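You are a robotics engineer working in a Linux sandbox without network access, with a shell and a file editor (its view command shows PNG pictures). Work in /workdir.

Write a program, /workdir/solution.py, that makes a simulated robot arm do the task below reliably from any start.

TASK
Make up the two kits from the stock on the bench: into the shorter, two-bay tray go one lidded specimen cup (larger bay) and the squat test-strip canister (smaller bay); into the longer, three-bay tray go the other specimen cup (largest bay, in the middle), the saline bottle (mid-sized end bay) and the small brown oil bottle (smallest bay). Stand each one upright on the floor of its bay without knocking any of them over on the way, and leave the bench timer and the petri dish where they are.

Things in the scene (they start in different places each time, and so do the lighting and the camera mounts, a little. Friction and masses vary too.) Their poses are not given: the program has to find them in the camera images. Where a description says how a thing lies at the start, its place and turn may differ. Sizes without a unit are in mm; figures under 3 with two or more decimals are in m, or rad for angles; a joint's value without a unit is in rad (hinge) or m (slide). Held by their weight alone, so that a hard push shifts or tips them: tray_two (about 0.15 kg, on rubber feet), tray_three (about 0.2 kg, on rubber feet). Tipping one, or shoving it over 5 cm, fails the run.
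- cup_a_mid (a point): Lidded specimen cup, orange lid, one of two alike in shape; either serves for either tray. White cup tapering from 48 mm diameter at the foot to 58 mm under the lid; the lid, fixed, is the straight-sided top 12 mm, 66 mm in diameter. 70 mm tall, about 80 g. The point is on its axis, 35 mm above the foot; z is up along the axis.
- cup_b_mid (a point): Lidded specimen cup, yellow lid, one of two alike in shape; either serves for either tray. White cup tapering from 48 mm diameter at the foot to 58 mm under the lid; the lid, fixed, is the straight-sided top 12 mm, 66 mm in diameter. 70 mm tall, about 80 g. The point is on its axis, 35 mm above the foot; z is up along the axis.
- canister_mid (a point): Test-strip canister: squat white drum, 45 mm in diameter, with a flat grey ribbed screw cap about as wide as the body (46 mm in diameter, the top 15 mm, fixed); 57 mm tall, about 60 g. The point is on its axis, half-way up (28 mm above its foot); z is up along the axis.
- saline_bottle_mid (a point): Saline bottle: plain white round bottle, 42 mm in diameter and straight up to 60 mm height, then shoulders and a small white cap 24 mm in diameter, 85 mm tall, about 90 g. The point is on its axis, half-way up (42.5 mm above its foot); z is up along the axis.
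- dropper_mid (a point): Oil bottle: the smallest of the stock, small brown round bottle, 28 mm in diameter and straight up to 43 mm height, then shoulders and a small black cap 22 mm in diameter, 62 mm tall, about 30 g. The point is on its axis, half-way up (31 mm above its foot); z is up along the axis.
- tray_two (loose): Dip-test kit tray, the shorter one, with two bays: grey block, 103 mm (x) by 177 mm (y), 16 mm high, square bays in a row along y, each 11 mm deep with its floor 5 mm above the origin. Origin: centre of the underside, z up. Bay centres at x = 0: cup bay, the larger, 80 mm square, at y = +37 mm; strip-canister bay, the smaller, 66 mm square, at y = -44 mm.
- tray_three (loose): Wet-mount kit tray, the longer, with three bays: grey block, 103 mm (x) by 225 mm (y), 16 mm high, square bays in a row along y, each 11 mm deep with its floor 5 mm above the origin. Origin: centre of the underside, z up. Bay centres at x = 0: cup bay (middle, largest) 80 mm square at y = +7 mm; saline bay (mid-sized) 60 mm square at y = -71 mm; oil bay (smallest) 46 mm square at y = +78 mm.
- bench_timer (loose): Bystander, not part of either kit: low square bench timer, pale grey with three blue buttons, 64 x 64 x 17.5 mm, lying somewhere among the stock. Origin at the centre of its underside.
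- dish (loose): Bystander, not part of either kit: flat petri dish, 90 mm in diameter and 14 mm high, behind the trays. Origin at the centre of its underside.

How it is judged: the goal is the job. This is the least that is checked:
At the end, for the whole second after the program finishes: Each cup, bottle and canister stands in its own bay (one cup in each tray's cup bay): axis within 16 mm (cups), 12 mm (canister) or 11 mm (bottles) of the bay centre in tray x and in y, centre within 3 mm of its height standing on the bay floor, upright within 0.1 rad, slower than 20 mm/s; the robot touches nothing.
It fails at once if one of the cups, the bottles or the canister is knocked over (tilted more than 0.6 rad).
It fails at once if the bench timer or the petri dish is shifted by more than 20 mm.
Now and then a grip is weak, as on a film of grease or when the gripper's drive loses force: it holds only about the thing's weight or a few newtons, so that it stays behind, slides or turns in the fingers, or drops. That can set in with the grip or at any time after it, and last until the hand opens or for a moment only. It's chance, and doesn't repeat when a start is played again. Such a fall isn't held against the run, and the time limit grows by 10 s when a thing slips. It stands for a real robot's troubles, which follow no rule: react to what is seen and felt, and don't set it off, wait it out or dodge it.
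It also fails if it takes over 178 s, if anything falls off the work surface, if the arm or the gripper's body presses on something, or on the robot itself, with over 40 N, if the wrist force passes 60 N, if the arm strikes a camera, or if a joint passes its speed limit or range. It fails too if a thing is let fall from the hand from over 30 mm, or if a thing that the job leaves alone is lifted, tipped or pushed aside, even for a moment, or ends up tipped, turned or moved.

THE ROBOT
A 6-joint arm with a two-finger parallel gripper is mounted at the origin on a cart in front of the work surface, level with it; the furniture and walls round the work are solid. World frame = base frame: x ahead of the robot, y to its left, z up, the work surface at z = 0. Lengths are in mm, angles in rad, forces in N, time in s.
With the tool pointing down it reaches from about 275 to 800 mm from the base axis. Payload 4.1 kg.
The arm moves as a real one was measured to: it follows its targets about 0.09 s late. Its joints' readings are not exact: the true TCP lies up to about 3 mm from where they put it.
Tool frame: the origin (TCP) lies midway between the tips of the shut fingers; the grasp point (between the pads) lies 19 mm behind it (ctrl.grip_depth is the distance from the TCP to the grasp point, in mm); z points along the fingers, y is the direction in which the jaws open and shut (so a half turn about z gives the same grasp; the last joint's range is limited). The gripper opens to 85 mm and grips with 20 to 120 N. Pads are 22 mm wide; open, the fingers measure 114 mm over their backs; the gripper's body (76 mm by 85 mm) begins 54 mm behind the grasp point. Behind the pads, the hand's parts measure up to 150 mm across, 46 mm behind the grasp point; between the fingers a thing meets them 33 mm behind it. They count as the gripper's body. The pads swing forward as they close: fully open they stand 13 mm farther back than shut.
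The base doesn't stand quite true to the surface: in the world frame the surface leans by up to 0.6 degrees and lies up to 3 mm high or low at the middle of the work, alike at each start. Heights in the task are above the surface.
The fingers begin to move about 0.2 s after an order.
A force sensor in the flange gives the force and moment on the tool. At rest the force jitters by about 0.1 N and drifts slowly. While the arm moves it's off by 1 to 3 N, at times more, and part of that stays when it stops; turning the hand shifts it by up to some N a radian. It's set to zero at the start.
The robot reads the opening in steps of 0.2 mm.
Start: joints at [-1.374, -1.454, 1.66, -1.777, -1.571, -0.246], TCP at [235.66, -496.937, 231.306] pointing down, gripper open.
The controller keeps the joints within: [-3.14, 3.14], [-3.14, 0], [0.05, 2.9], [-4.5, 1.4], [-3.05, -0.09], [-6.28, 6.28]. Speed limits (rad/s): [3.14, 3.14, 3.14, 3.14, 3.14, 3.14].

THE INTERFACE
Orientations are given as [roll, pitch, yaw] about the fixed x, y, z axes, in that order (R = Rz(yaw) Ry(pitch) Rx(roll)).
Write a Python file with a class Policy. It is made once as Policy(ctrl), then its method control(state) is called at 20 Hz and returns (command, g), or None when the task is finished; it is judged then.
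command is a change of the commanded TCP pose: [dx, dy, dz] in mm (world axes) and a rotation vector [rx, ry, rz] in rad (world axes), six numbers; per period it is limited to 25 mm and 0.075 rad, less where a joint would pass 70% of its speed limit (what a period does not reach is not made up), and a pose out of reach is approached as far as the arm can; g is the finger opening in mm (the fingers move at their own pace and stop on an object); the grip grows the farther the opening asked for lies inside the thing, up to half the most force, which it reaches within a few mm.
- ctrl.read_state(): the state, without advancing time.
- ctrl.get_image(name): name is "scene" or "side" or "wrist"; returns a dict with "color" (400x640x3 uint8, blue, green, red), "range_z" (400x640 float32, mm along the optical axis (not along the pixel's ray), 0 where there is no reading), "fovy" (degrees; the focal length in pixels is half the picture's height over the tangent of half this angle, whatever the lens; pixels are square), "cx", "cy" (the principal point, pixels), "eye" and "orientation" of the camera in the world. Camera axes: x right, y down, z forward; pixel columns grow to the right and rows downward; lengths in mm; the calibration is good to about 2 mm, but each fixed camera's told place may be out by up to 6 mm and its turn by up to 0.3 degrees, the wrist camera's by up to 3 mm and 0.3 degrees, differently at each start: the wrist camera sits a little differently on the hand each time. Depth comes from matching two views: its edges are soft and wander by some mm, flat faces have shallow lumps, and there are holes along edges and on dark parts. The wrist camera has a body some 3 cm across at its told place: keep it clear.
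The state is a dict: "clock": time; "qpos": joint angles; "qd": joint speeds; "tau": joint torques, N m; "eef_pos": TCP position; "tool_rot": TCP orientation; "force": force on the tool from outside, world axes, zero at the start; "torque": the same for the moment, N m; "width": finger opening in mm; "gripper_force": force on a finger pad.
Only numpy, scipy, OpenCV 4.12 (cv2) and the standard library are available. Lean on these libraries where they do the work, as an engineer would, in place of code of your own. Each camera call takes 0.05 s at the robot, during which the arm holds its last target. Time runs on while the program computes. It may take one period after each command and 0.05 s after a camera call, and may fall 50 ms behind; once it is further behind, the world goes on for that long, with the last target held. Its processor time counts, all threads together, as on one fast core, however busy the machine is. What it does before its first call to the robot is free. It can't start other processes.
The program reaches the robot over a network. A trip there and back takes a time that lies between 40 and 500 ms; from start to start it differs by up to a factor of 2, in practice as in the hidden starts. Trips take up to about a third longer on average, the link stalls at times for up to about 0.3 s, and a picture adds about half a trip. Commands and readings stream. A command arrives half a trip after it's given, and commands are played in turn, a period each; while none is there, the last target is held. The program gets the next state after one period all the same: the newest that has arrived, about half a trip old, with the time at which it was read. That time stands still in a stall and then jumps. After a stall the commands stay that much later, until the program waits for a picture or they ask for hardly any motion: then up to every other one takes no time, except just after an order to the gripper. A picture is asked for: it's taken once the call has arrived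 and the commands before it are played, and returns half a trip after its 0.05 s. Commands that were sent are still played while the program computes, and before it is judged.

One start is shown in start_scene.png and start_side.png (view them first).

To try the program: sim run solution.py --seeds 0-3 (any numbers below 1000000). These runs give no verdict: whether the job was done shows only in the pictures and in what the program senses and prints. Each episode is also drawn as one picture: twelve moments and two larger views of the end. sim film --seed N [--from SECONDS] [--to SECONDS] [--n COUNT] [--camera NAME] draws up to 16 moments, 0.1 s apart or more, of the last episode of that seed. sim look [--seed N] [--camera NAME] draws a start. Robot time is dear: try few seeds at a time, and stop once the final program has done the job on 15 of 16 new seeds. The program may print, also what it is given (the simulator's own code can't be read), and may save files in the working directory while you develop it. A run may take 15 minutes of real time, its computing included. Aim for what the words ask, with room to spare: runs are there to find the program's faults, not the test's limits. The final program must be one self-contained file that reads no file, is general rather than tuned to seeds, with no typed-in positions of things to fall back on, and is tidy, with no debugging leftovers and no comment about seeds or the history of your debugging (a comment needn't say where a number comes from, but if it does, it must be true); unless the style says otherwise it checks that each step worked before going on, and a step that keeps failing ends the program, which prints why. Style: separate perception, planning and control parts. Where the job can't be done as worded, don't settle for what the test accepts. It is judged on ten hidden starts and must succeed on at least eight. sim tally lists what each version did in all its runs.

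View /workdir/start_scene.png

View /workdir/start_side.png

```bash
cd /workdir; ls -la; sim --help; sim run --help; sim look --help; sim film --help; nproc; python3 -c "import numpy, scipy, cv2; print(numpy.__version__, scipy.__version__, cv2.__version__)"
```

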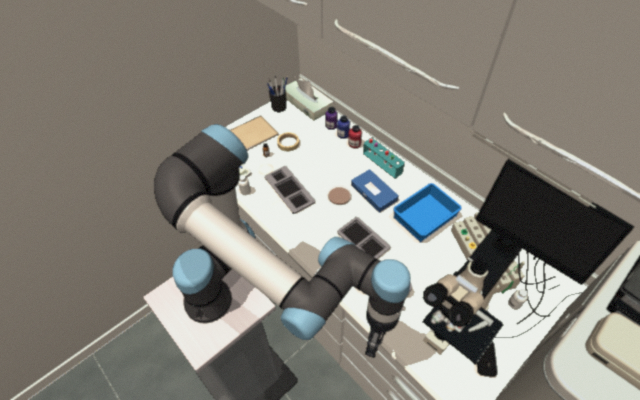

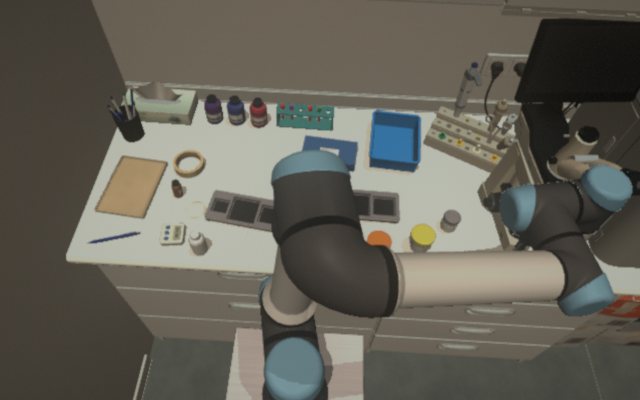

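```text
total 696
drwxr-xr-x  3 agent agent   4096 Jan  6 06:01 .
drwxr-xr-x 23 root  root    4096 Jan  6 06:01 ..
drwxr-xr-x  2 agent agent   4096 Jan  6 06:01 pics
-rw-r--r--  1 agent agent 402451 Jan  1  1970 start_scene.png
-rw-r--r--  1 agent agent 294902 Jan  1  1970 start_side.png
usage: sim [-h] {run,look,film,tally} ...

positional arguments:
  {run,look,film,tally}

options:
  -h, --help            show this help message and exit
usage: sim run [-h] [--seeds SEEDS] [--film] program

positional arguments:
  program

options:
  -h, --help     show this help message and exit
  --seeds SEEDS
  --film
usage: sim look [-h] [--seed SEED] [--camera CAMERA]

options:
  -h, --help       show this help message and exit
  --seed SEED
  --camera CAMERA
usage: sim film [-h] [--seed SEED] [--from START] [--to STOP] [--n N]
                [--camera CAMERA]

options:
  -h, --help       show this help message and exit
  --seed SEED
  --from START
  --to STOP
  --n N
  --camera CAMERA
4
2.3.5 1.16.1 4.12.0
```

```bash
cd /workdir; for s in 1 2 3; do sim look --seed $s --camera side; done; sim look --seed 1 --camera wrist; sim look --seed 2 --camera scene; ls pics
```

```text
picture: /workdir/pics/look_1.png
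picture: /workdir/pics/look_2.png
picture: /workdir/pics/look_3.png
picture: /workdir/pics/look_4.png
picture: /workdir/pics/look_5.png
look_1.png
look_2.png
look_3.png
look_4.png
look_5.png
```

```bash
cd /workdir; python3 -c "
import cv2,numpy as np
im=[cv2.imread(f'pics/look_{i}.png') for i in range(1,6)]
print([i.shape for i in im])
im.append(im[0]*0)
cv2.imwrite('m.png',np.vstack([np.hstack(im[i:i+2]) for i in (0,2,4)]))"
```

View /workdir/m.png

```text
[(400, 640, 3), (400, 640, 3), (400, 640, 3), (400, 640, 3), (400, 640, 3)]
```

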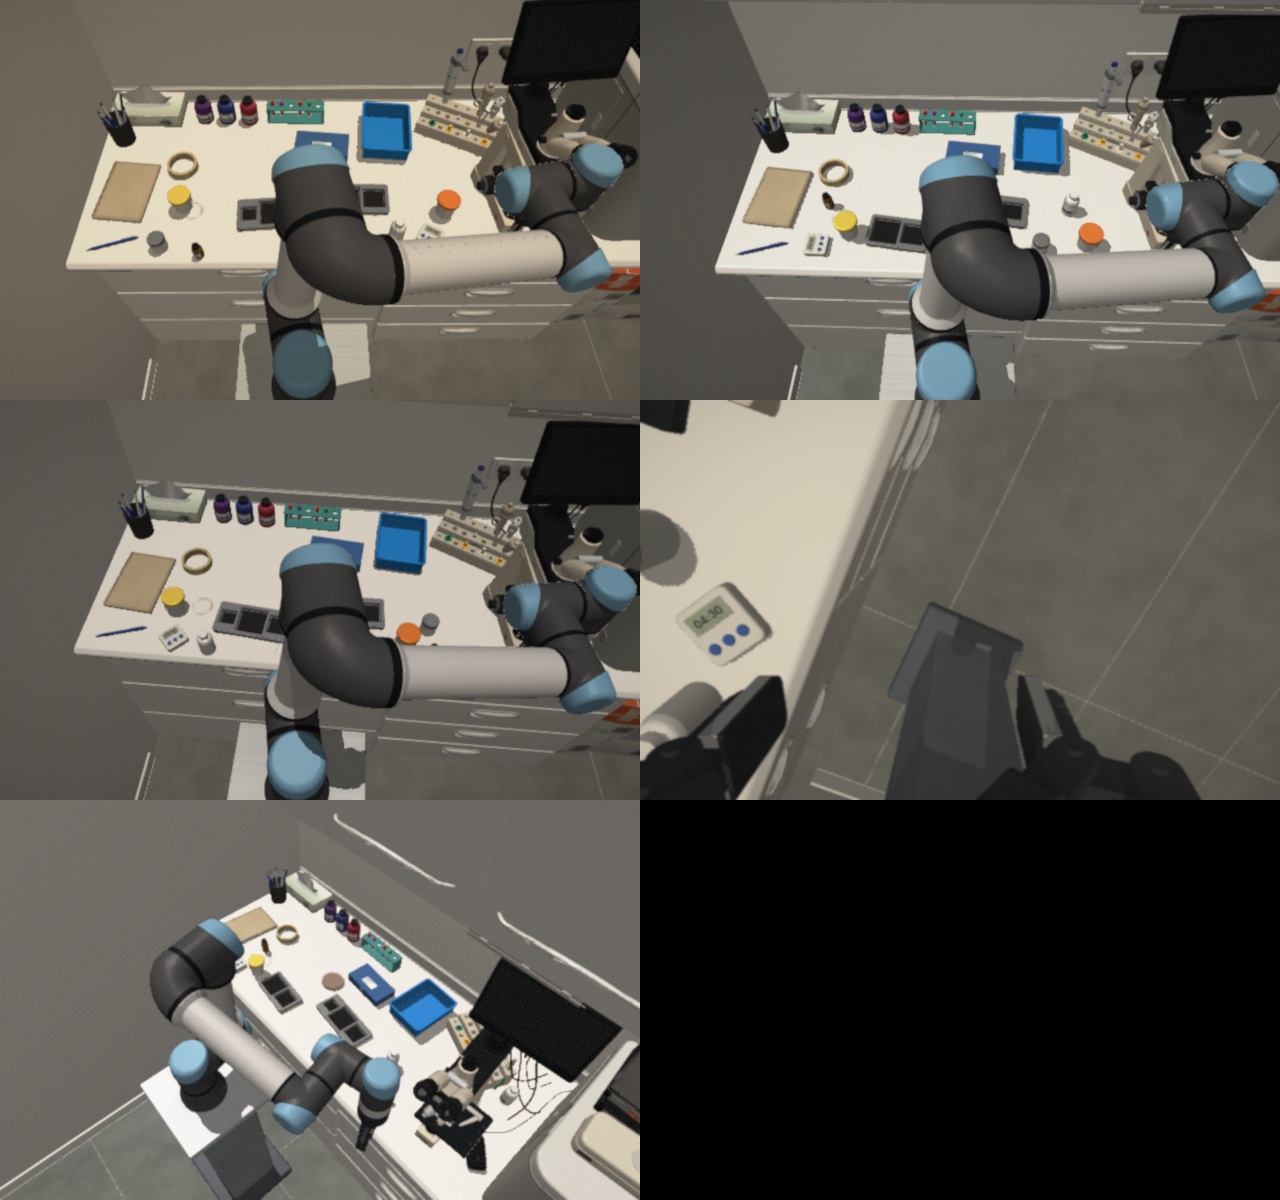

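```bash
cd /workdir; mkdir -p d; cat > p0.py <<'E'
import numpy as np, pickle
class Policy:
    def __init__(s, ctrl):
        s.c=ctrl
        print([a for a in dir(ctrl) if not a.startswith('_')], ctrl.grip_depth)
    def control(s, st):
        print(st)
        out={}
        for n in ('scene','side','wrist'):
            im=s.c.get_image(n); out[n]=im
            print(n,{k:v for k,v in im.items() if k not in('color','range_z')}, s.c.read_state()['clock'])
        out['st']=st
        pickle.dump(out,open('d/p0.pkl','wb'))
        return None
E
sim run p0.py --seeds 0
```

```text
seed 0: ran (2.23 s)
  peaks (forces smoothed over 0.04 s; joint_speed as a share of its limit): {'wrist_N': 0.02, 'joint_speed': 0.0}
  printed:
    ['MotionError', 'get_image', 'grip_depth', 'read_state'] 18.700000000000003
    {'clock': 0.0, 'qpos': array([-1.37412 , -1.453512,  1.660032, -1.777296, -1.5708  , -0.246132]), 'qd': array([ 0.00119806, -0.00045585, -0.0011176 , -0.00113748, -0.0011311 ,
           -0.00018051]), 'tau': array([ 2.50620944e-01, -2.81657523e+01, -2.26268421e+01, -2.50707845e+00,
            4.63991632e-03,  2.03838427e-03]), 'eef_pos': array([ 235.64709106, -496.9283063 ,  231.29665076]), 'tool_rot': array([-3.14159126e+00,  2.06091810e-05, -1.12798800e+00]), 'force': array([0., 0., 0.]), 'torque': array([-7.81701398e-05, -1.09987884e-03,  6.65328149e-04]), 'gripper_force': 0.0, 'width': 85.34}
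    scene {'fovy': 49.832512542898044, 'cx': 323.3712445260536, 'cy': 200.5842130717247, 'eye': array([-108.91958474, -705.32192351, 1304.93088511]), 'orientation': array([-2.50299063,  0.0198627 , -0.743343  ])} 0.2083
    side {'fovy': 46.7150712312744, 'cx': 308.81489732456066, 'cy': 195.9933145651268, 'eye': array([-262.28410356,  -17.0596291 , 1128.161032  ]), 'orientation': array([-2.51814526,  0.00640008, -1.5676305 ])} 0.5583
    wrist {'fovy': 53.50400960462967, 'cx': 318.1826566561533, 'cy': 199.46758182873765, 'eye': array([ 250.95456436, -574.94114095,  374.68461891]), 'orientation': array([ 2.83573105e+00,  6.86405636e-05, -2.69847130e+00])} 0.8417
1 run
```

```bash
cd /workdir; cat > u.py <<'E'
import numpy as np, pickle, cv2
from scipy.spatial.transform import Rotation as Ro
def cloud(im):
    z=im['range_z'];h,w=z.shape;f=h/2/np.tan(np.radians(im['fovy'])/2)
    u,v=np.meshgrid(np.arange(w),np.arange(h))
    P=np.dstack([(u-im['cx'])/f*z,(v-im['cy'])/f*z,z])
    return P@Ro.from_euler('xyz',im['orientation']).as_matrix().T+im['eye'], z>0
def ortho(ims,x0=100,x1=1100,y0=-900,y1=900,res=2,zm=200):
    H=np.full((int((x1-x0)/res),int((y1-y0)/res)),-999.);C=np.zeros(H.shape+(3,),np.uint8)
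    for im in ims:
        P,ok=cloud(im);P=P[ok];c=im['color'][ok]
        i=((x1-P[:,0])/res).astype(int);j=((y1-P[:,1])/res).astype(int)
        m=(i>=0)&(j>=0)&(i<H.shape[0])&(j<H.shape[1])
        o=np.argsort(P[m,2]);i=i[m][o];j=j[m][o];z=P[m,2][o];c=c[m][o]
        k=z>H[i,j];H[i[k],j[k]]=z[k];C[i[k],j[k]]=c[k]
    V=cv2.applyColorMap(np.clip((H+10)/zm*255,0,255).astype(np.uint8),cv2.COLORMAP_TURBO);V[H<-50]=0
    for I in (C,V):
        for x in range(x0,x1,100): cv2.putText(I,str(x),(0,int((x1-x)/res)),0,.4,(255,255,255));I[min(int((x1-x)/res),I.shape[0]-1),::6]=255
        for y in range(y0,y1,100): cv2.putText(I,str(y),(int((y1-y)/res),10),0,.4,(255,255,255));I[::6,min(int((y1-y)/res),I.shape[1]-1)]=255
    return C,V
E
python3 -c "
from u import *
d=pickle.load(open('d/p0.pkl','rb'))
C,V=ortho([d['scene'],d['side']],res=2.5,zm=500)
cv2.imwrite('m.png',cv2.resize(np.vstack([C,V]),None,fx=1.6,fy=1.6))
st=d['st'];R=Ro.from_euler('xyz',st['tool_rot']);w=d['wrist']
print(R.inv().apply(w['eye']-st['eef_pos']),(R.inv()*Ro.from_euler('xyz',w['orientation'])).as_matrix())
z=w['range_z'];print(z[z>0].min())
"
```

View /workdir/m.png

```text
[  77.04461644   19.59553555 -143.38958325] [[ 3.13028784e-04 -9.53594018e-01 -3.01095252e-01]
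 [ 9.99999949e-01  3.18749211e-04  3.01280955e-05]
 [ 6.72439026e-05 -3.01095246e-01  9.53594069e-01]]
77.56445
```

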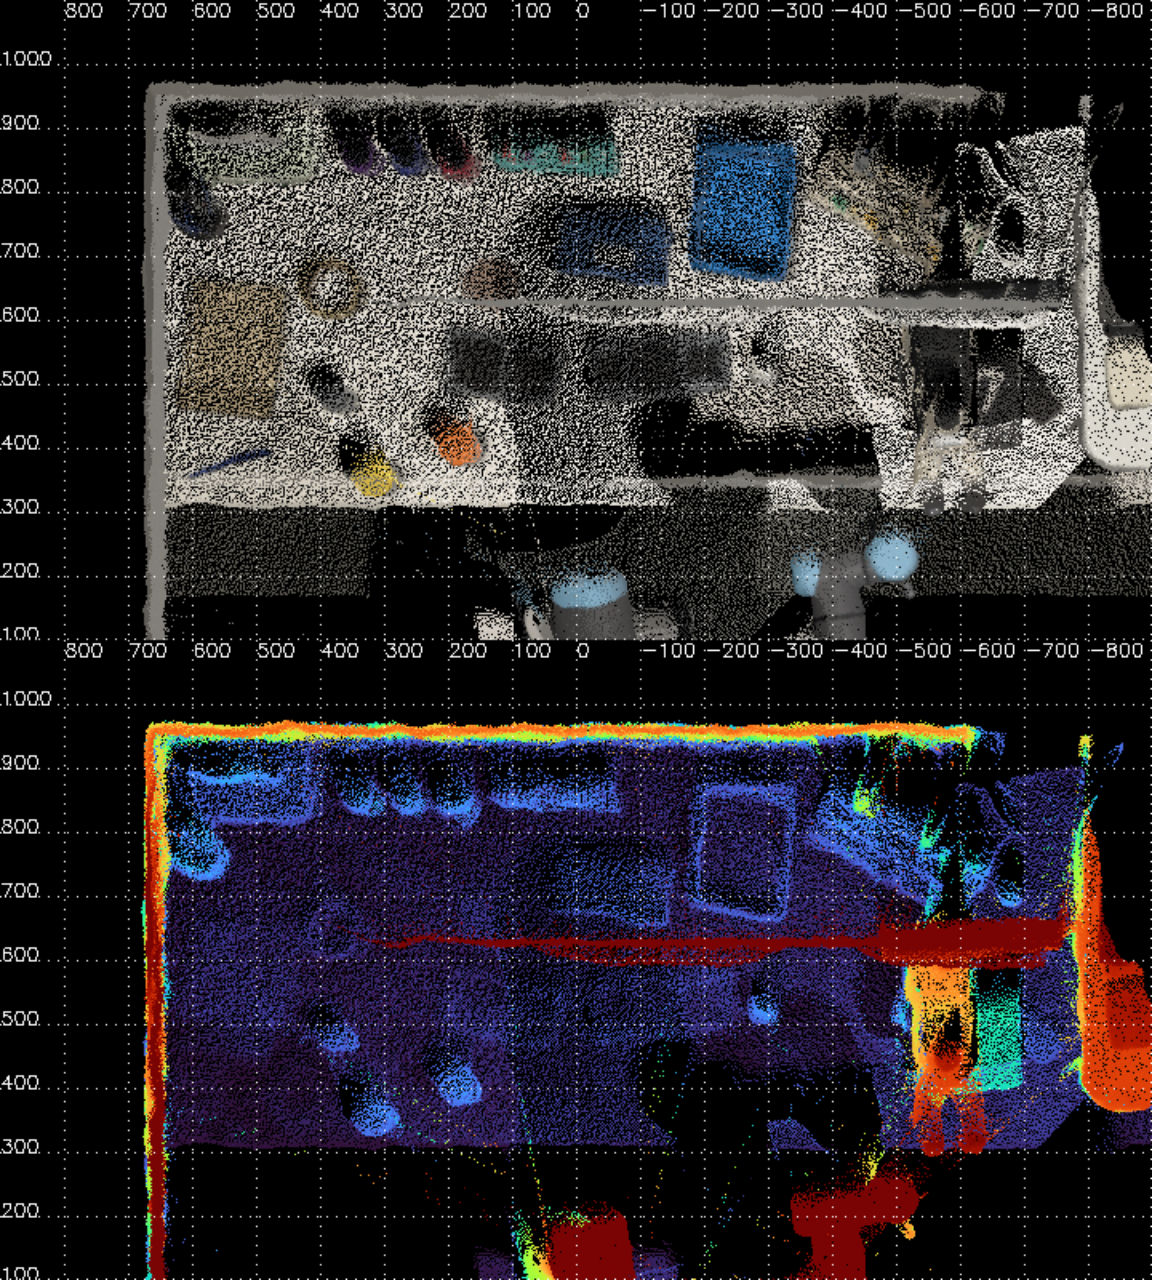

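```bash
cd /workdir; python3 -c "
from u import *
d=pickle.load(open('d/p0.pkl','rb'))
for n in ('scene','side'):
  P,ok=cloud(d[n]);P=P[ok]
  m=(P[:,0]>560)&(P[:,0]<680)&(abs(P[:,1])<380)&(P[:,2]>200)
  if m.any(): print(n,np.percentile(P[m],[0,1,5,50],axis=0))
  m=(P[:,0]>310)&(P[:,0]<680)&(P[:,1]<-400)&(P[:,1]>-700)&(P[:,2]>30)&(P[:,2]<480)
  if m.any(): print(n,np.percentile(P[m],[90,99,99.9],axis=0))
"
cat > p1.py <<'E'
import numpy as np, pickle, time
from scipy.spatial.transform import Rotation as Ro
class Policy:
    def __init__(s, ctrl):
        s.c=ctrl; s.g=s.run(); s.out=[]
    def control(s, st):
        s.st=st
        return next(s.g,None)
    def move(s,p,yaw):
        p=np.array(p,float);d=p-s.p;dy=yaw-s.yaw
        n=int(max(np.linalg.norm(d)/300*1.5,abs(dy)/1.2*1.5,.4)*20)
        t=np.linspace(0,1,n+1);u=np.diff(3*t**2-2*t**3)
        for k in u: yield np.r_[d*k,0,0,dy*k],85
        s.p=p;s.yaw=yaw
        t0=s.st['clock'];L=[]
        for i in range(14):
            yield np.zeros(6),85
            L.append(round(float(np.linalg.norm(s.st['eef_pos']-p)),2))
        print(t0,L)
    def run(s):
        s.p=s.st['eef_pos'].copy();s.yaw=s.st['tool_rot'][2]
        yield from s.move([330,-330,260],s.yaw)
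        for p,y in [([470,-260,260],0),([470,0,260],0),([470,260,260],0),([470,300,160],1.57),([520,110,160],1.57),([520,-110,160],1.57),([520,110,160],-1.57),([520,-110,160],-1.57),([450,-280,160],-1.57)]:
            yield from s.move(p,y)
            im=s.c.get_image('wrist');im['st']=s.c.read_state();s.out.append(im)
            print(im['st']['eef_pos'],im['st']['force'])
        pickle.dump(s.out,open('d/p1_%d.pkl'%(time.time()%100000),'wb'))
E
sim run p1.py --seeds 0-1; ls d
```

```text
scene [[ 588.41411509 -379.99711488  565.97754803]
 [ 595.06204758 -377.73965913  611.26338258]
 [ 610.11285889 -369.92322791  632.47860927]
 [ 627.33640189 -229.69513785  729.50183318]]
scene [[ 617.42710662 -535.86300362  461.63136497]
 [ 629.66421284 -480.13266179  478.40863319]
 [ 666.62963778 -435.09936008  479.92154654]]
side [[ 627.27700305 -515.31563652  455.88385096]
 [ 652.56258593 -483.58541086  477.22254503]
 [ 677.44773656 -451.01050039  479.69330353]]
seed 0: ran (26.04 s)
  peaks (forces smoothed over 0.04 s; joint_speed as a share of its limit): {'wrist_N': 1.73, 'joint_speed': 0.43}
  printed:
    0.8583 [32.63, 18.71, 13.02, 4.04, 2.32, 0.55, 0.12, 0.07, 0.05, 0.04, 0.03, 0.03, 0.02, 0.01]
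    2.975 [11.47, 7.33, 3.64, 1.54, 0.58, 0.12, 0.04, 0.04, 0.02, 0.02, 0.02, 0.03, 0.04, 0.02]
    [ 470.01587806 -260.01414424  260.01010892] [-6.044331   -2.22733312  0.14381822]
    5.2833 [21.84, 13.98, 6.97, 2.96, 0.88, 0.22, 0.05, 0.03, 0.03, 0.03, 0.02, 0.02, 0.03, 0.03]
    [ 4.70004749e+02 -2.21379458e-02  2.60016546e+02] [-5.76969706 -2.49803961 -0.40713171]
    7.625 [20.48, 11.76, 6.17, 2.98, 0.89, 0.31, 0.03, 0.04, 0.03, 0.01, 0.02, 0.01, 0.01, 0.02]
    [470.0139348  259.98777213 260.0050122 ] [-5.31416042 -2.32690888 -0.08477719]
    10.6083 [5.09, 3.65, 2.03, 0.64, 0.25, 0.06, 0.03, 0.02, 0.02, 0.01, 0.02, 0.01, 0.01, 0.02]
    [470.02340794 299.99507358 160.02306034] [-4.83634877 -9.53608111  0.33102163]
    12.575 [25.62, 17.41, 7.39, 2.93, 0.77, 0.41, 0.08, 0.07, 0.05, 0.04, 0.02, 0.03, 0.02, 0.01]
    [520.01512469 109.98910123 159.99800057] [-4.12975524 -9.62773157  0.08489611]
    14.6667 [23.91, 14.83, 8.8, 3.71, 1.35, 0.1, 0.05, 0.06, 0.03, 0.03, 0.02, 0.01, 0.01, 0.01]
    [ 520.00808926 -110.00669128  159.99863346] [-4.3837429  -9.6608294  -0.03263161]
    19.5833 [2.9, 2.41, 1.68, 0.98, 0.55, 0.07, 0.02, 0.01, 0.02, 0.02, 0.02, 0.02, 0.02, 0.01]
    [520.0108231  110.00494304 159.99366117] [ 2.00521775 -0.90812625  0.0056203 ]
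    21.6333 [22.28, 13.51, 7.8, 5.96, 1.36, 0.1, 0.07, 0.05, 0.05, 0.03, 0.03, 0.03, 0.03, 0.03]
    [ 520.01134718 -110.00141935  160.0104519 ] [ 1.76596749 -0.55664862  0.2851579 ]
    23.6 [26.45, 15.04, 6.69, 3.54, 0.96, 0.1, 0.07, 0.07, 0.06, 0.06, 0.06, 0.06, 0.06, 0.02]
    [ 450.01040642 -280.00670911  159.99544872] [ 2.18340993 -0.38359331 -0.88567919]
seed 1: ran (25.06 s)
  peaks (forces smoothed over 0.04 s; joint_speed as a share of its limit): {'wrist_N': 1.37, 'joint_speed': 0.43}
  printed:
    0.8917 [13.02, 5.53, 2.84, 0.54, 0.13, 0.1, 0.08, 0.04, 0.01, 0.03, 0.01, 0.02, 0.01, 0.02]
    3.0 [5.6, 2.84, 1.09, 0.29, 0.05, 0.02, 0.02, 0.01, 0.01, 0.03, 0.01, 0.03, 0.01, 0.01]
    [ 469.99564811 -259.99050021  259.98781364] [1.64552374 3.91978421 0.13451687]
    5.2167 [9.67, 6.16, 1.69, 0.38, 0.04, 0.05, 0.04, 0.03, 0.02, 0.01, 0.01, 0.02, 0.01, 0.02]
    [ 4.69995699e+02 -5.94874456e-03  2.60000163e+02] [1.13818146 3.41135659 0.43346517]
    7.45 [10.71, 7.0, 1.71, 0.39, 0.08, 0.05, 0.04, 0.03, 0.01, 0.03, 0.01, 0.01, 0.01, 0.02]
    [470.00599177 259.99555338 260.0190772 ] [2.30091061 3.72339538 0.24033302]
    10.325 [2.21, 0.99, 0.36, 0.1, 0.03, 0.03, 0.02, 0.01, 0.01, 0.01, 0.01, 0.02, 0.01, 0.01]
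    [470.00611607 299.9995569  160.01723724] [-2.31753088  7.37428013  0.39507455]
    12.2083 [14.55, 7.4, 2.81, 0.9, 0.09, 0.06, 0.06, 0.03, 0.02, 0.05, 0.01, 0.02, 0.01, 0.01]
    [519.99395162 110.00572631 160.00973609] [-3.20666097  7.07473597  1.05312456]
    14.1917 [12.24, 5.95, 2.1, 0.47, 0.07, 0.07, 0.06, 0.04, 0.01, 0.02, 0.02, 0.02, 0.02, 0.02]
    [ 520.00479088 -110.00181125  160.00847097] [-3.08618599  7.13716648 -0.53777601]
    19.0083 [1.54, 0.69, 0.4, 0.1, 0.02, 0.02, 0.02, 0.01, 0.01, 0.01, 0.02, 0.01, 0.02, 0.03]
    [519.97929832 110.00930073 159.99259252] [-1.02434186 -0.85731847 -0.30631742]
    20.975 [10.92, 6.82, 2.59, 0.84, 0.09, 0.08, 0.05, 0.04, 0.01, 0.02, 0.02, 0.03, 0.02, 0.02]
    [ 519.99437116 -109.98970614  160.00367107] [-0.38945219  0.06467952 -0.15167176]
    22.8 [12.32, 6.69, 3.53, 0.54, 0.04, 0.08, 0.06, 0.05, 0.02, 0.02, 0.0, 0.02, 0.02, 0.01]
    [ 450.0107522  -280.01125002  160.01824786] [-1.42581577  0.47053648  0.43487976]
seed 0 drawn, picture: /workdir/pics/film_3_0.png
seed 1 drawn, picture: /workdir/pics/film_3_1.png
2 run
p0.pkl
p1_15565.pkl
```

```bash
cd /workdir; mv d/p1_15565.pkl d/s1.pkl; python3 -c "
from u import *
d=pickle.load(open('d/s1.pkl','rb'))
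rows=[]
for im in d:
  P,ok=cloud(im);V=cv2.applyColorMap(np.clip((P[...,2]+10)/110*255,0,255).astype(np.uint8),cv2.COLORMAP_TURBO);V[~ok]=0
  rows.append(np.hstack([im['color'],V]))
  st=im['st'];R=Ro.from_euler('xyz',st['tool_rot']);print(R.inv().apply(im['eye']-st['eef_pos']),(R.inv()*Ro.from_euler('xyz',im['orientation'])).as_rotvec())
cv2.imwrite('m.png',np.vstack(rows[:3]));cv2.imwrite('m2.png',np.vstack([rows[i] for i in (3,4,7,8)]))
"
```

View /workdir/m.png

View /workdir/m2.png

```text
[  77.03318656   19.61055378 -143.40185394] [-0.24003523 -0.24001038  1.55712089]
[  77.03473138   19.60290852 -143.3871719 ] [-0.239996   -0.24006523  1.5571109 ]
[  77.03100474   19.5996459  -143.36457634] [-0.24005302 -0.2400766   1.5570993 ]
[  77.03906627   19.59724424 -143.36646121] [-0.24004181 -0.24008036  1.55708194]
[  77.02959551   19.61324341 -143.37478199] [-0.2400196  -0.24007854  1.557118  ]
[  77.03644454   19.60166995 -143.37614436] [-0.24001405 -0.24007233  1.55710665]
[  77.0432176    19.59549666 -143.39109482] [-0.23998382 -0.24010399  1.55710839]
[  77.04104155   19.60516963 -143.38184486] [-0.23999126 -0.24006003  1.55710331]
[  77.02480316   19.61347265 -143.36505897] [-0.24006011 -0.24004801  1.55709605]
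```

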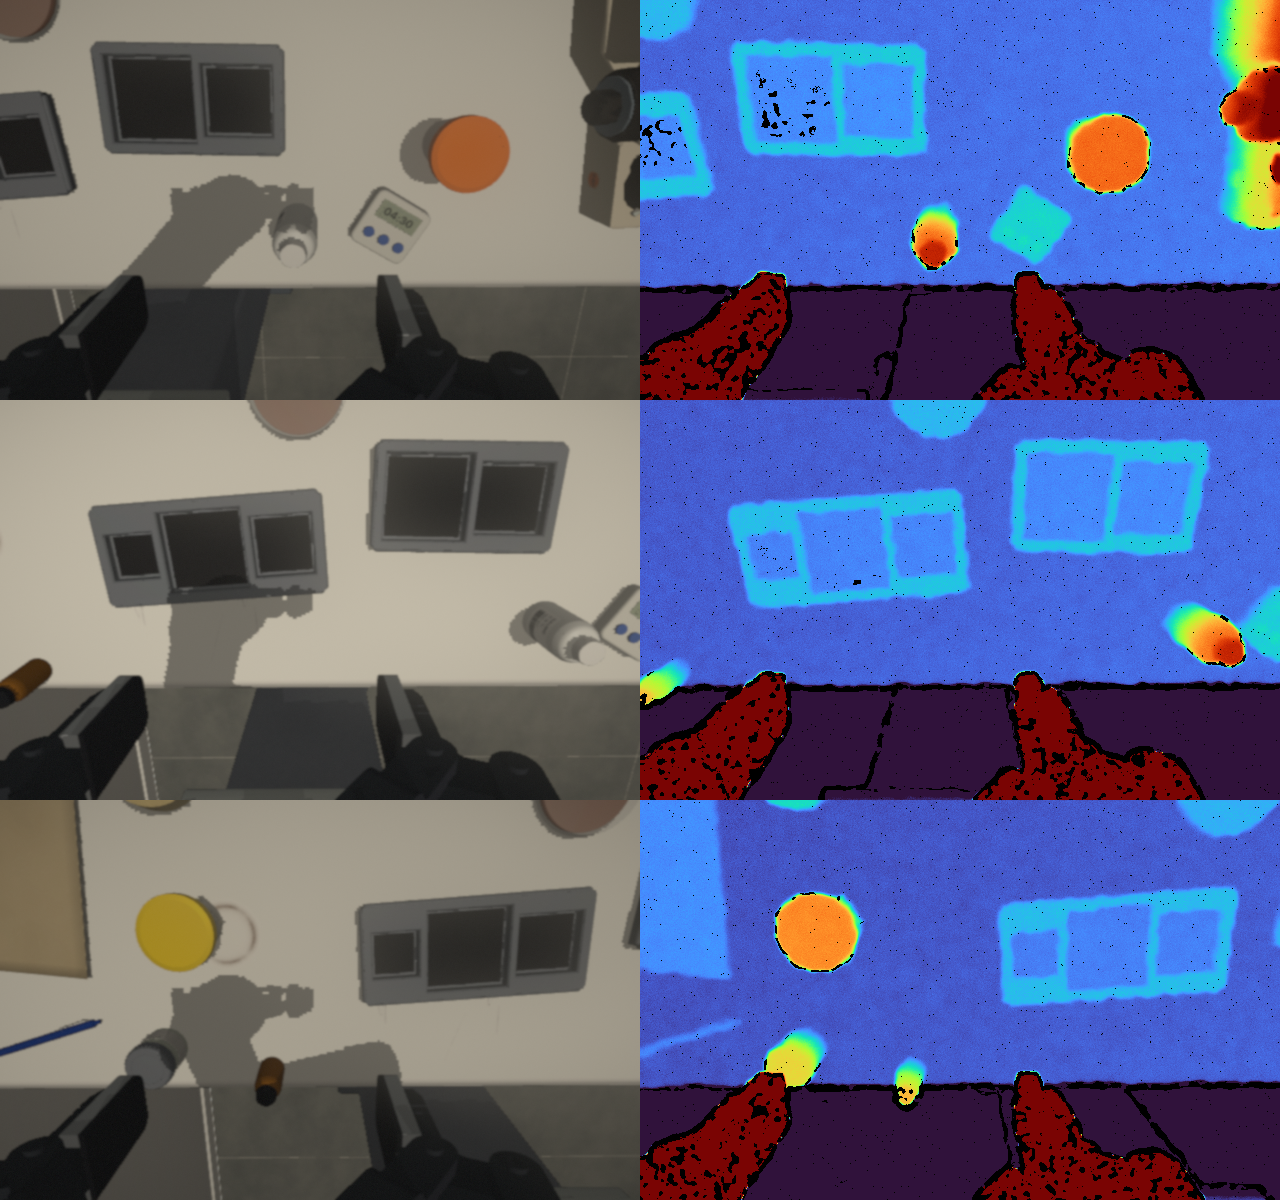

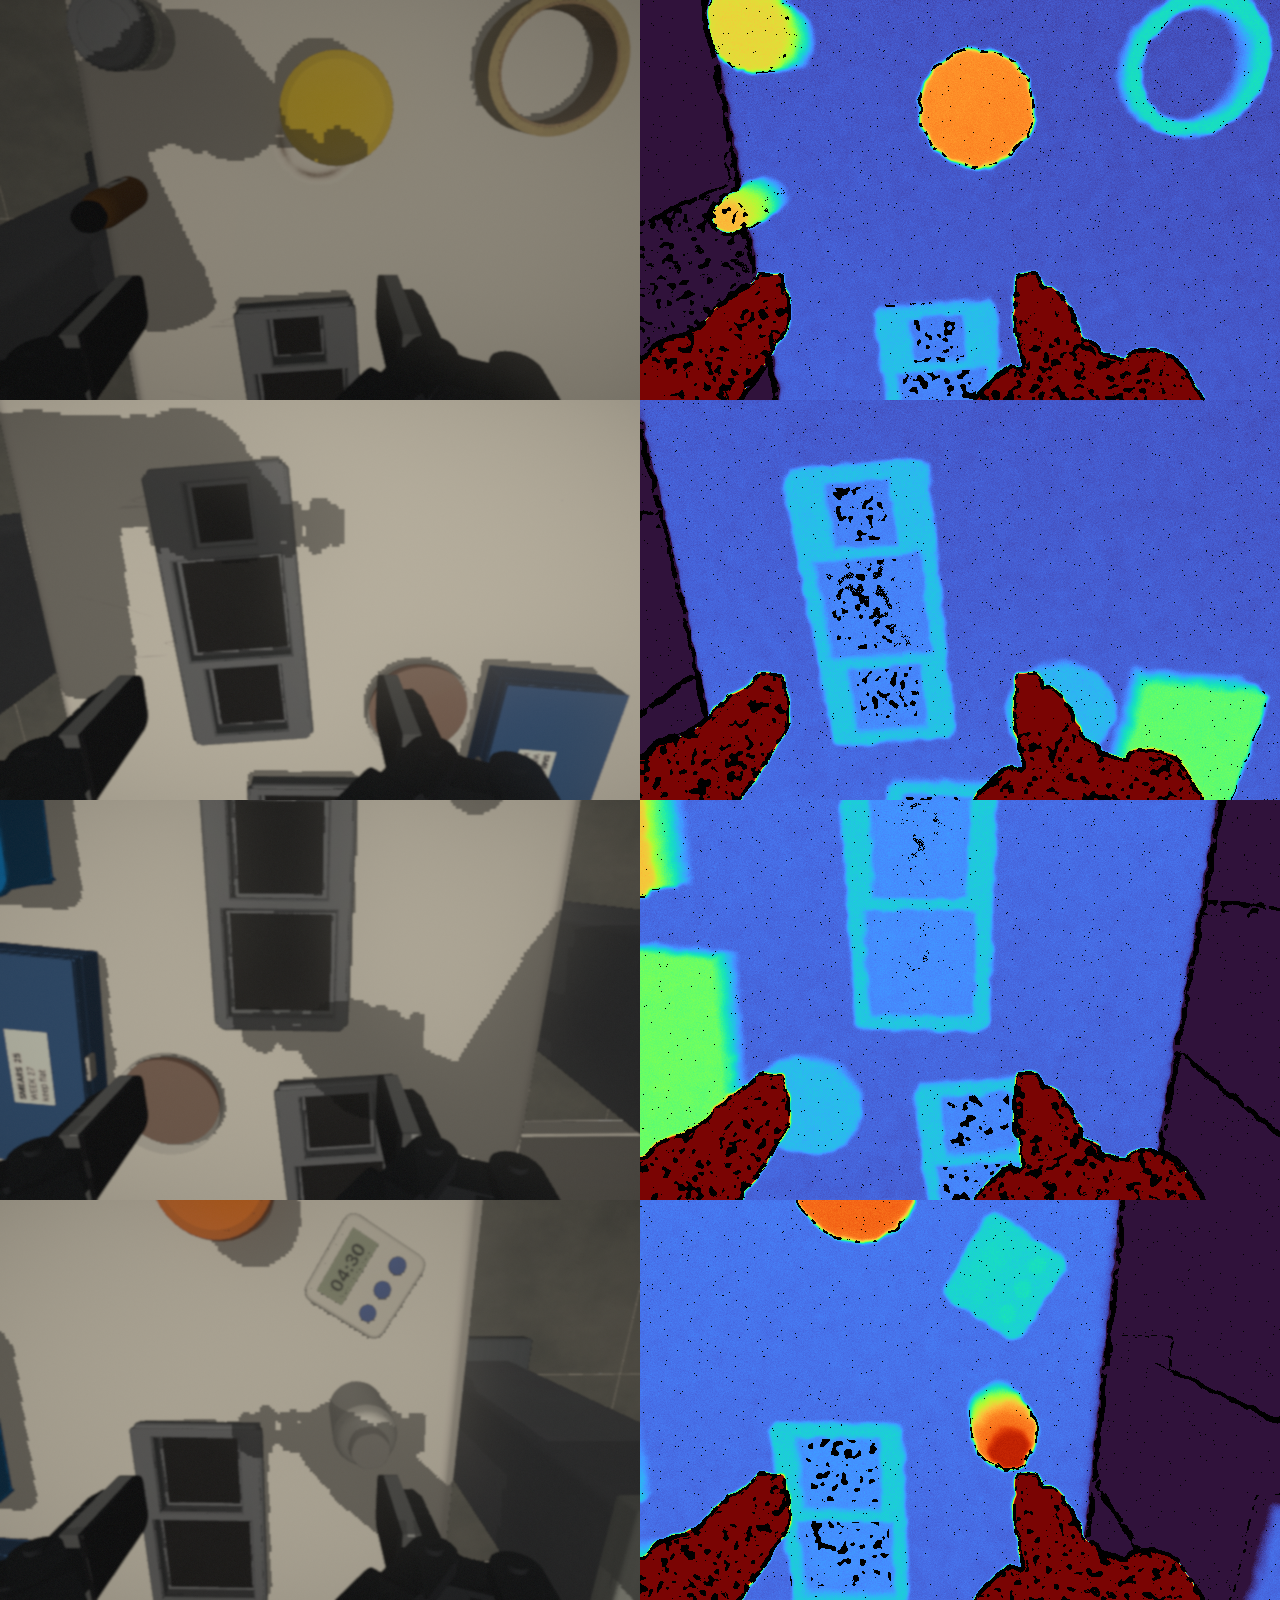

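```bash
cd /workdir; cat > part1.py <<'E'
"""Make up two kits: stand five pieces of stock in the bays of two trays.

Perception  finds the bench, the trays and the stock in wrist-camera depth pictures.
Planning    chooses the order, the grasps and collision-free carrying paths.
Control     streams the motions, checks every step and recovers from slips.

Lengths are in mm and angles in rad. "Heights" are measured from the bench surface.
"""
from dataclasses import dataclass

import cv2
import numpy as np
from scipy import ndimage, sparse
from scipy.optimize import least_squares
from scipy.sparse.csgraph import dijkstra
from scipy.spatial.transform import Rotation
from scipy.special import expit

cv2.setNumThreads(1)
UP = np.array([0.0, 0.0, 1.0])


# ---------------------------------------------------------------------------------------
# The things, as the task describes them
# ---------------------------------------------------------------------------------------

@dataclass(frozen=True)
class Shape:
    """A solid of revolution."""
    name: str
    outline: tuple      # (radius, height) corners from the foot to the top
    grip_width: float   # diameter where the pads hold it
    tip_height: float   # height of the TCP above the foot when it is held

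    @property
    def height(self):
        return self.outline[-1][1]

    @property
    def radius(self):
        return max(r for r, _ in self.outline)


CUP = Shape("cup", ((24, 0), (29, 58), (33, 58), (33, 70)), 66, 36)
CANISTER = Shape("canister", ((22.5, 0), (22.5, 42), (23, 42), (23, 57)), 46, 24)
SALINE = Shape("saline bottle", ((21, 0), (21, 60), (12, 71), (12, 85)), 42, 42)
OIL = Shape("oil bottle", ((14, 0), (14, 43), (11, 49), (11, 62)), 28, 21)
STOCK = (CUP, CUP, CANISTER, SALINE, OIL)


@dataclass(frozen=True)
class TrayModel:
    name: str
    length: float
    bays: tuple         # (shape that goes in, centre along the tray's y, side length)


TRAYS = (TrayModel("three-bay tray", 225, ((CUP, 7, 80), (SALINE, -71, 60), (OIL, 78, 46))),
         TrayModel("two-bay tray", 177, ((CUP, 37, 80), (CANISTER, -44, 66))))
TRAY_WIDTH, TRAY_HEIGHT, BAY_FLOOR = 103.0, 16.0, 5.0


@dataclass(eq=False)
class Item:
    """A piece of stock: its middle (x, y, height) and the direction from foot to top."""
    shape: Shape
    centre: np.ndarray
    axis: np.ndarray

    @property
    def xy(self):
        return self.centre[:2]

    @property
    def foot(self):
        return self.centre - self.axis * self.shape.height / 2

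    @property
    def tilt(self):
        return float(np.arccos(np.clip(self.axis[2], -1, 1)))


@dataclass(eq=False)
class Tray:
    model: TrayModel
    pose: np.ndarray    # x, y, yaw


class StepFailed(Exception):
    """A step of the job did not work."""


def turn2d(yaw):
    return np.array([[np.cos(yaw), -np.sin(yaw)], [np.sin(yaw), np.cos(yaw)]])


# ---------------------------------------------------------------------------------------
# Perception
# ---------------------------------------------------------------------------------------

class Grid:
    """A top-down raster of the part of the bench that the arm works over."""
    CELL = 4.0
    ORIGIN = np.array([200.0, -640.0])
    SIZE = (140, 320)

    @classmethod
    def index(cls, xy):
        """Row and column of the cells under points, clamped to the raster."""
        cells = np.floor((xy - cls.ORIGIN) / cls.CELL).astype(int)
        return (np.clip(cells[..., 0], 0, cls.SIZE[0] - 1),
                np.clip(cells[..., 1], 0, cls.SIZE[1] - 1))

    @classmethod
    def centres(cls):
        return cls.ORIGIN + (np.moveaxis(np.indices(cls.SIZE), 0, -1) + 0.5) * cls.CELL

    @classmethod
    def heights(cls, points):
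        """The greatest height in each cell, -inf where nothing was seen."""
        top = np.full(cls.SIZE, -np.inf)
        np.maximum.at(top, cls.index(points[:, :2]), points[:, 2])
        return top


def world_points(image):
    """The depth picture as world points, without the fringe at steps in depth."""
    depth = image["range_z"]
    kernel = np.ones((3, 3), np.uint8)
    step = cv2.dilate(depth, kernel) - cv2.erode(np.where(depth > 0, depth, np.inf), kernel)
    rows, cols = np.nonzero((depth > 0) & (step < 0.04 * depth))
    focal = depth.shape[0] / 2 / np.tan(np.radians(image["fovy"]) / 2)
    rays = np.c_[(cols - image["cx"]) / focal, (rows - image["cy"]) / focal, np.ones(len(rows))]
    turn = Rotation.from_euler("xyz", image["orientation"]).as_matrix()
    return rays * depth[rows, cols, None] @ turn.T + image["eye"]


def fit_surface(points):
    """Coefficients (a, b, c) of the bench surface z = a x + b y + c."""
    near = points[np.abs(points[:, 2]) < 14][::15]
    if len(near) < 200:
        raise StepFailed("the bench surface is not in view")
    rows = np.c_[near[:, :2], np.ones(len(near))]
    plane = np.array([0, 0, np.percentile(near[:, 2], 35)])
    for band in (4, 2.5, 1.5, 1.5):
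        on = np.abs(rows @ plane - near[:, 2]) < band
        plane = np.linalg.lstsq(rows[on], near[on, 2], rcond=None)[0]
    return plane


def thin(points, count):
    return points[::max(1, len(points) // count)]


def surface_distance(points, shape, centre, axis):
    """Distance from points to the surface of a shape in a given pose."""
    offset = points - centre
    along = offset @ axis
    flat = np.c_[np.linalg.norm(offset - along[:, None] * axis, axis=1), along + shape.height / 2]
    corners = np.array([(0, 0), *shape.outline, (0, shape.height)], float)
    edges = np.diff(corners, axis=0)
    to_corner = flat[:, None] - corners[:-1]
    share = np.clip((to_corner * edges).sum(2) / (edges ** 2).sum(1), 0, 1)
    return np.linalg.norm(to_corner - share[..., None] * edges, axis=2).min(1)


def fit_item(points, guess, may_tilt):
    """Fit a shape's pose to points. Returns the item and the share of points it explains."""
    points = thin(points, 600)
    across = np.linalg.svd(guess.axis[None])[2][1:]

    def pose(p):
        axis = guess.axis + (p[3:] @ across / 30 if may_tilt else 0)
        return guess.centre + p[:3], axis / np.linalg.norm(axis)

    fit = least_squares(lambda p: surface_distance(points, guess.shape, *pose(p)),
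                        np.full(5 if may_tilt else 3, 0.5), loss="soft_l1", f_scale=1.0,
                        ftol=1e-4, max_nfev=40)
    return Item(guess.shape, *pose(fit.x)), float(np.mean(fit.fun < 3))


def clusters(points, lowest):
    """The groups of points that stand apart, seen from above, over a given height."""
    points = points[points[:, 2] > lowest]
    cells = Grid.index(points[:, :2])
    counts = np.zeros(Grid.SIZE, int)
    np.add.at(counts, cells, 1)
    labels, number = ndimage.label(counts >= 3, np.ones((3, 3)))
    groups = (points[labels[cells] == n + 1] for n in range(number))
    return [group for group in groups if len(group) >= 120]


def find_standing(points):
    """Every piece of stock that stands upright among the points, with the fit's quality."""
    found = []
    for group in clusters(points, 32):
        top = np.percentile(group[:, 2], 98)
        xy, radius = cv2.minEnclosingCircle(thin(group, 2000)[:, :2].astype(np.float32))
        for shape in dict.fromkeys(STOCK):
            if -7 < top - shape.height < 12 and -5 < radius - shape.radius < 7:
                guess = Item(shape, np.array([*xy, top - shape.height / 2]), UP)
                item, share = fit_item(group, guess, may_tilt=False)
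                if share > 0.7:
                    found.append((share, item))
    return [item for _, item in sorted(found, key=lambda pair: -pair[0])]


def tray_heights(model, pose, xy):
    """Height of a tray at points, with edges as soft as the camera's."""
    u, v = np.moveaxis((xy - pose[:2]) @ turn2d(pose[2]), -1, 0)

    def inside(middle, width, length):
        return expit((width / 2 - np.abs(u)) / 1.2) * expit((length / 2 - np.abs(v - middle)) / 1.2)

    bays = sum(inside(y, side, side) for _, y, side in model.bays)
    return TRAY_HEIGHT * inside(0, TRAY_WIDTH, model.length) - (TRAY_HEIGHT - BAY_FLOOR) * bays


def fit_tray(points, tray):
    """Refine a tray's pose. Returns the tray and the share of points it explains."""
    local = (points[:, :2] - tray.pose[:2]) @ turn2d(tray.pose[2])
    near = (np.abs(local) < (TRAY_WIDTH / 2 + 12, tray.model.length / 2 + 12)).all(1)
    points = thin(points[near & (points[:, 2] < TRAY_HEIGHT + 5)], 4000)
    if len(points) < 1000:
        return tray, 0.0
    fit = least_squares(lambda p: tray_heights(tray.model, p, points[:, :2]) - points[:, 2],
                        tray.pose, x_scale=(1, 1, 0.01), loss="soft_l1", f_scale=2.0,
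                        ftol=1e-5, max_nfev=30)
    return Tray(tray.model, fit.x), float(np.mean(np.abs(fit.fun) < 4))


def find_tray(points, model):
    """Match the tray's relief against the height map at every turn, then refine it."""
    top = Grid.heights(points)
    relief = np.clip(np.where(np.isfinite(top), top, BAY_FLOOR), 0, 30).astype(np.float32)
    reach = int(model.length / 2 / Grid.CELL) + 7
    relief = np.pad(relief, reach)
    patch = (np.moveaxis(np.indices((2 * reach + 1,) * 2), 0, -1) - reach) * Grid.CELL
    matches = []
    for yaw in np.radians(np.arange(0, 360, 6)):
        template = tray_heights(model, np.array([0, 0, yaw]), patch).astype(np.float32)
        mask = (np.abs(patch @ turn2d(yaw)) < (TRAY_WIDTH / 2 + 10, model.length / 2 + 10)).all(-1)
        error = cv2.matchTemplate(relief, template, cv2.TM_SQDIFF, mask=mask.astype(np.float32))
        cell = np.unravel_index(error.argmin(), error.shape)
        matches.append((error[cell] / mask.sum(), *Grid.centres()[cell], yaw))
    fits = [fit_tray(points, Tray(model, np.array(match[1:]))) for match in sorted(matches)[:4]]
    tray, share = max(fits, key=lambda fit: fit[1])
    if share < 0.75:
        raise StepFailed(f"the {model.name} was not found")
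    return tray
E
cat > t1.py <<'E'
from part1 import *
import pickle,time
np.set_printoptions(precision=2,suppress=True)
d=pickle.load(open('d/s1.pkl','rb'))
PP=[]
for im in d:
    t=time.time()
    P=world_points(im); pl=fit_surface(P); P[:,2]-=P[:,:2]@pl[:2]+pl[2]
    P=P[(P[:,2]>-10)&(P[:,2]<120)];PP.append(P)
    t1=time.time()
    print('view',im['st']['eef_pos'],im['st']['tool_rot'][2].round(2),pl[:2]*1000,(pl@[480,0,1]).round(2),t1-t)
    for it in find_standing(P): print('   ',it.shape.name,it.foot)
    print(time.time()-t1)
t=time.time()
T=[find_tray(np.vstack(PP[:3]),m) for m in TRAYS];print(time.time()-t)
for tr in T:
    print(tr.pose)
    for P in PP:
        a,s=fit_tray(P,tr);print('  ',a.pose*[1,1,57.3],s)
E
OMP_NUM_THREADS=1 python3 t1.py
```

```text
view [ 470.   -259.99  259.99] 0.0 [-2.06 -6.05] 2.92 0.582697868347168
    saline bottle [ 397.47 -257.11    0.25]
    cup [ 480.53 -407.7     0.47]
0.07618474960327148
view [470.    -0.01 260.  ] 0.0 [-2.49 -4.56] 2.59 0.14249944686889648
    saline bottle [ 399.37 -257.96    0.78]
    oil bottle [337.39 292.1   -0.21]
0.05508542060852051
view [470.01 260.   260.02] -0.0 [-3.07 -3.55] 1.77 0.09695553779602051
    oil bottle [340.1  292.77   0.32]
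    cup [499.59 362.39   0.53]
    canister [367.29 406.42  -0.46]
0.06498503684997559
view [470.01 300.   160.02] 1.57 [-3.42 -5.79] 2.55 0.1124267578125
    canister [367.03 402.35  -0.38]
    cup [502.92 355.9    0.63]
    oil bottle [340.16 288.33   0.09]
0.06956148147583008
view [519.99 110.01 160.01] 1.57 [-2.78 -6.99] 2.83 0.16161298751831055
0.005646944046020508
view [ 520.   -110.    160.01] 1.57 [-1.82 -8.6 ] 2.69 0.15942931175231934
    oil bottle [ 403.35 -254.72    8.57]
0.038721561431884766
view [519.98 110.01 159.99] -1.57 [ 0.12 -4.41] 2.46 0.16574597358703613
0.0040018558502197266
view [ 519.99 -109.99  160.  ] -1.57 [ 0.48 -5.12] 2.97 0.09290838241577148
0.04792022705078125
view [ 450.01 -280.01  160.02] -1.57 [ 0.38 -6.2 ] 3.27 0.13392353057861328
    saline bottle [ 399.81 -257.89    0.46]
    cup [ 484.5  -409.69    0.54]
0.05967283248901367
4.820631980895996
[475.45  86.     0.07]
   [473.21  87.29   3.85] 0.8793245469522241
   [474.88  86.09   4.24] 0.9647740440324449
   [476.76  85.6    4.37] 0.9517097966728281
   [477.47  80.87   4.3 ] 0.8890416339355852
   [475.72  81.68   4.48] 0.9560465668804942
   [473.07  81.95   4.83] 0.9738790621143563
   [479.35  85.3    4.4 ] 0.9751682524947783
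   [477.81  86.22   4.39] 0.8861602019738352
   [475.45  86.     4.03] 0.0
[ 524.04 -159.45   -0.01]
   [ 522.78 -158.62   -0.77] 0.9533851276359601
   [ 525.3  -159.98   -0.65] 0.9581151832460733
   [ 527.58 -167.31   -6.1 ] 0.9173040152963671
   [ 524.04 -159.45   -0.74] 0.0
   [ 524.74 -166.34   -2.64] 0.7383336884721926
   [ 524.29 -164.05   -0.9 ] 0.9574515983791085
   [ 524.04 -159.45   -0.74] 0.0
   [ 527.69 -159.8    -0.75] 0.9767384310814154
   [ 526.51 -158.63   -0.76] 0.904783393501805
```

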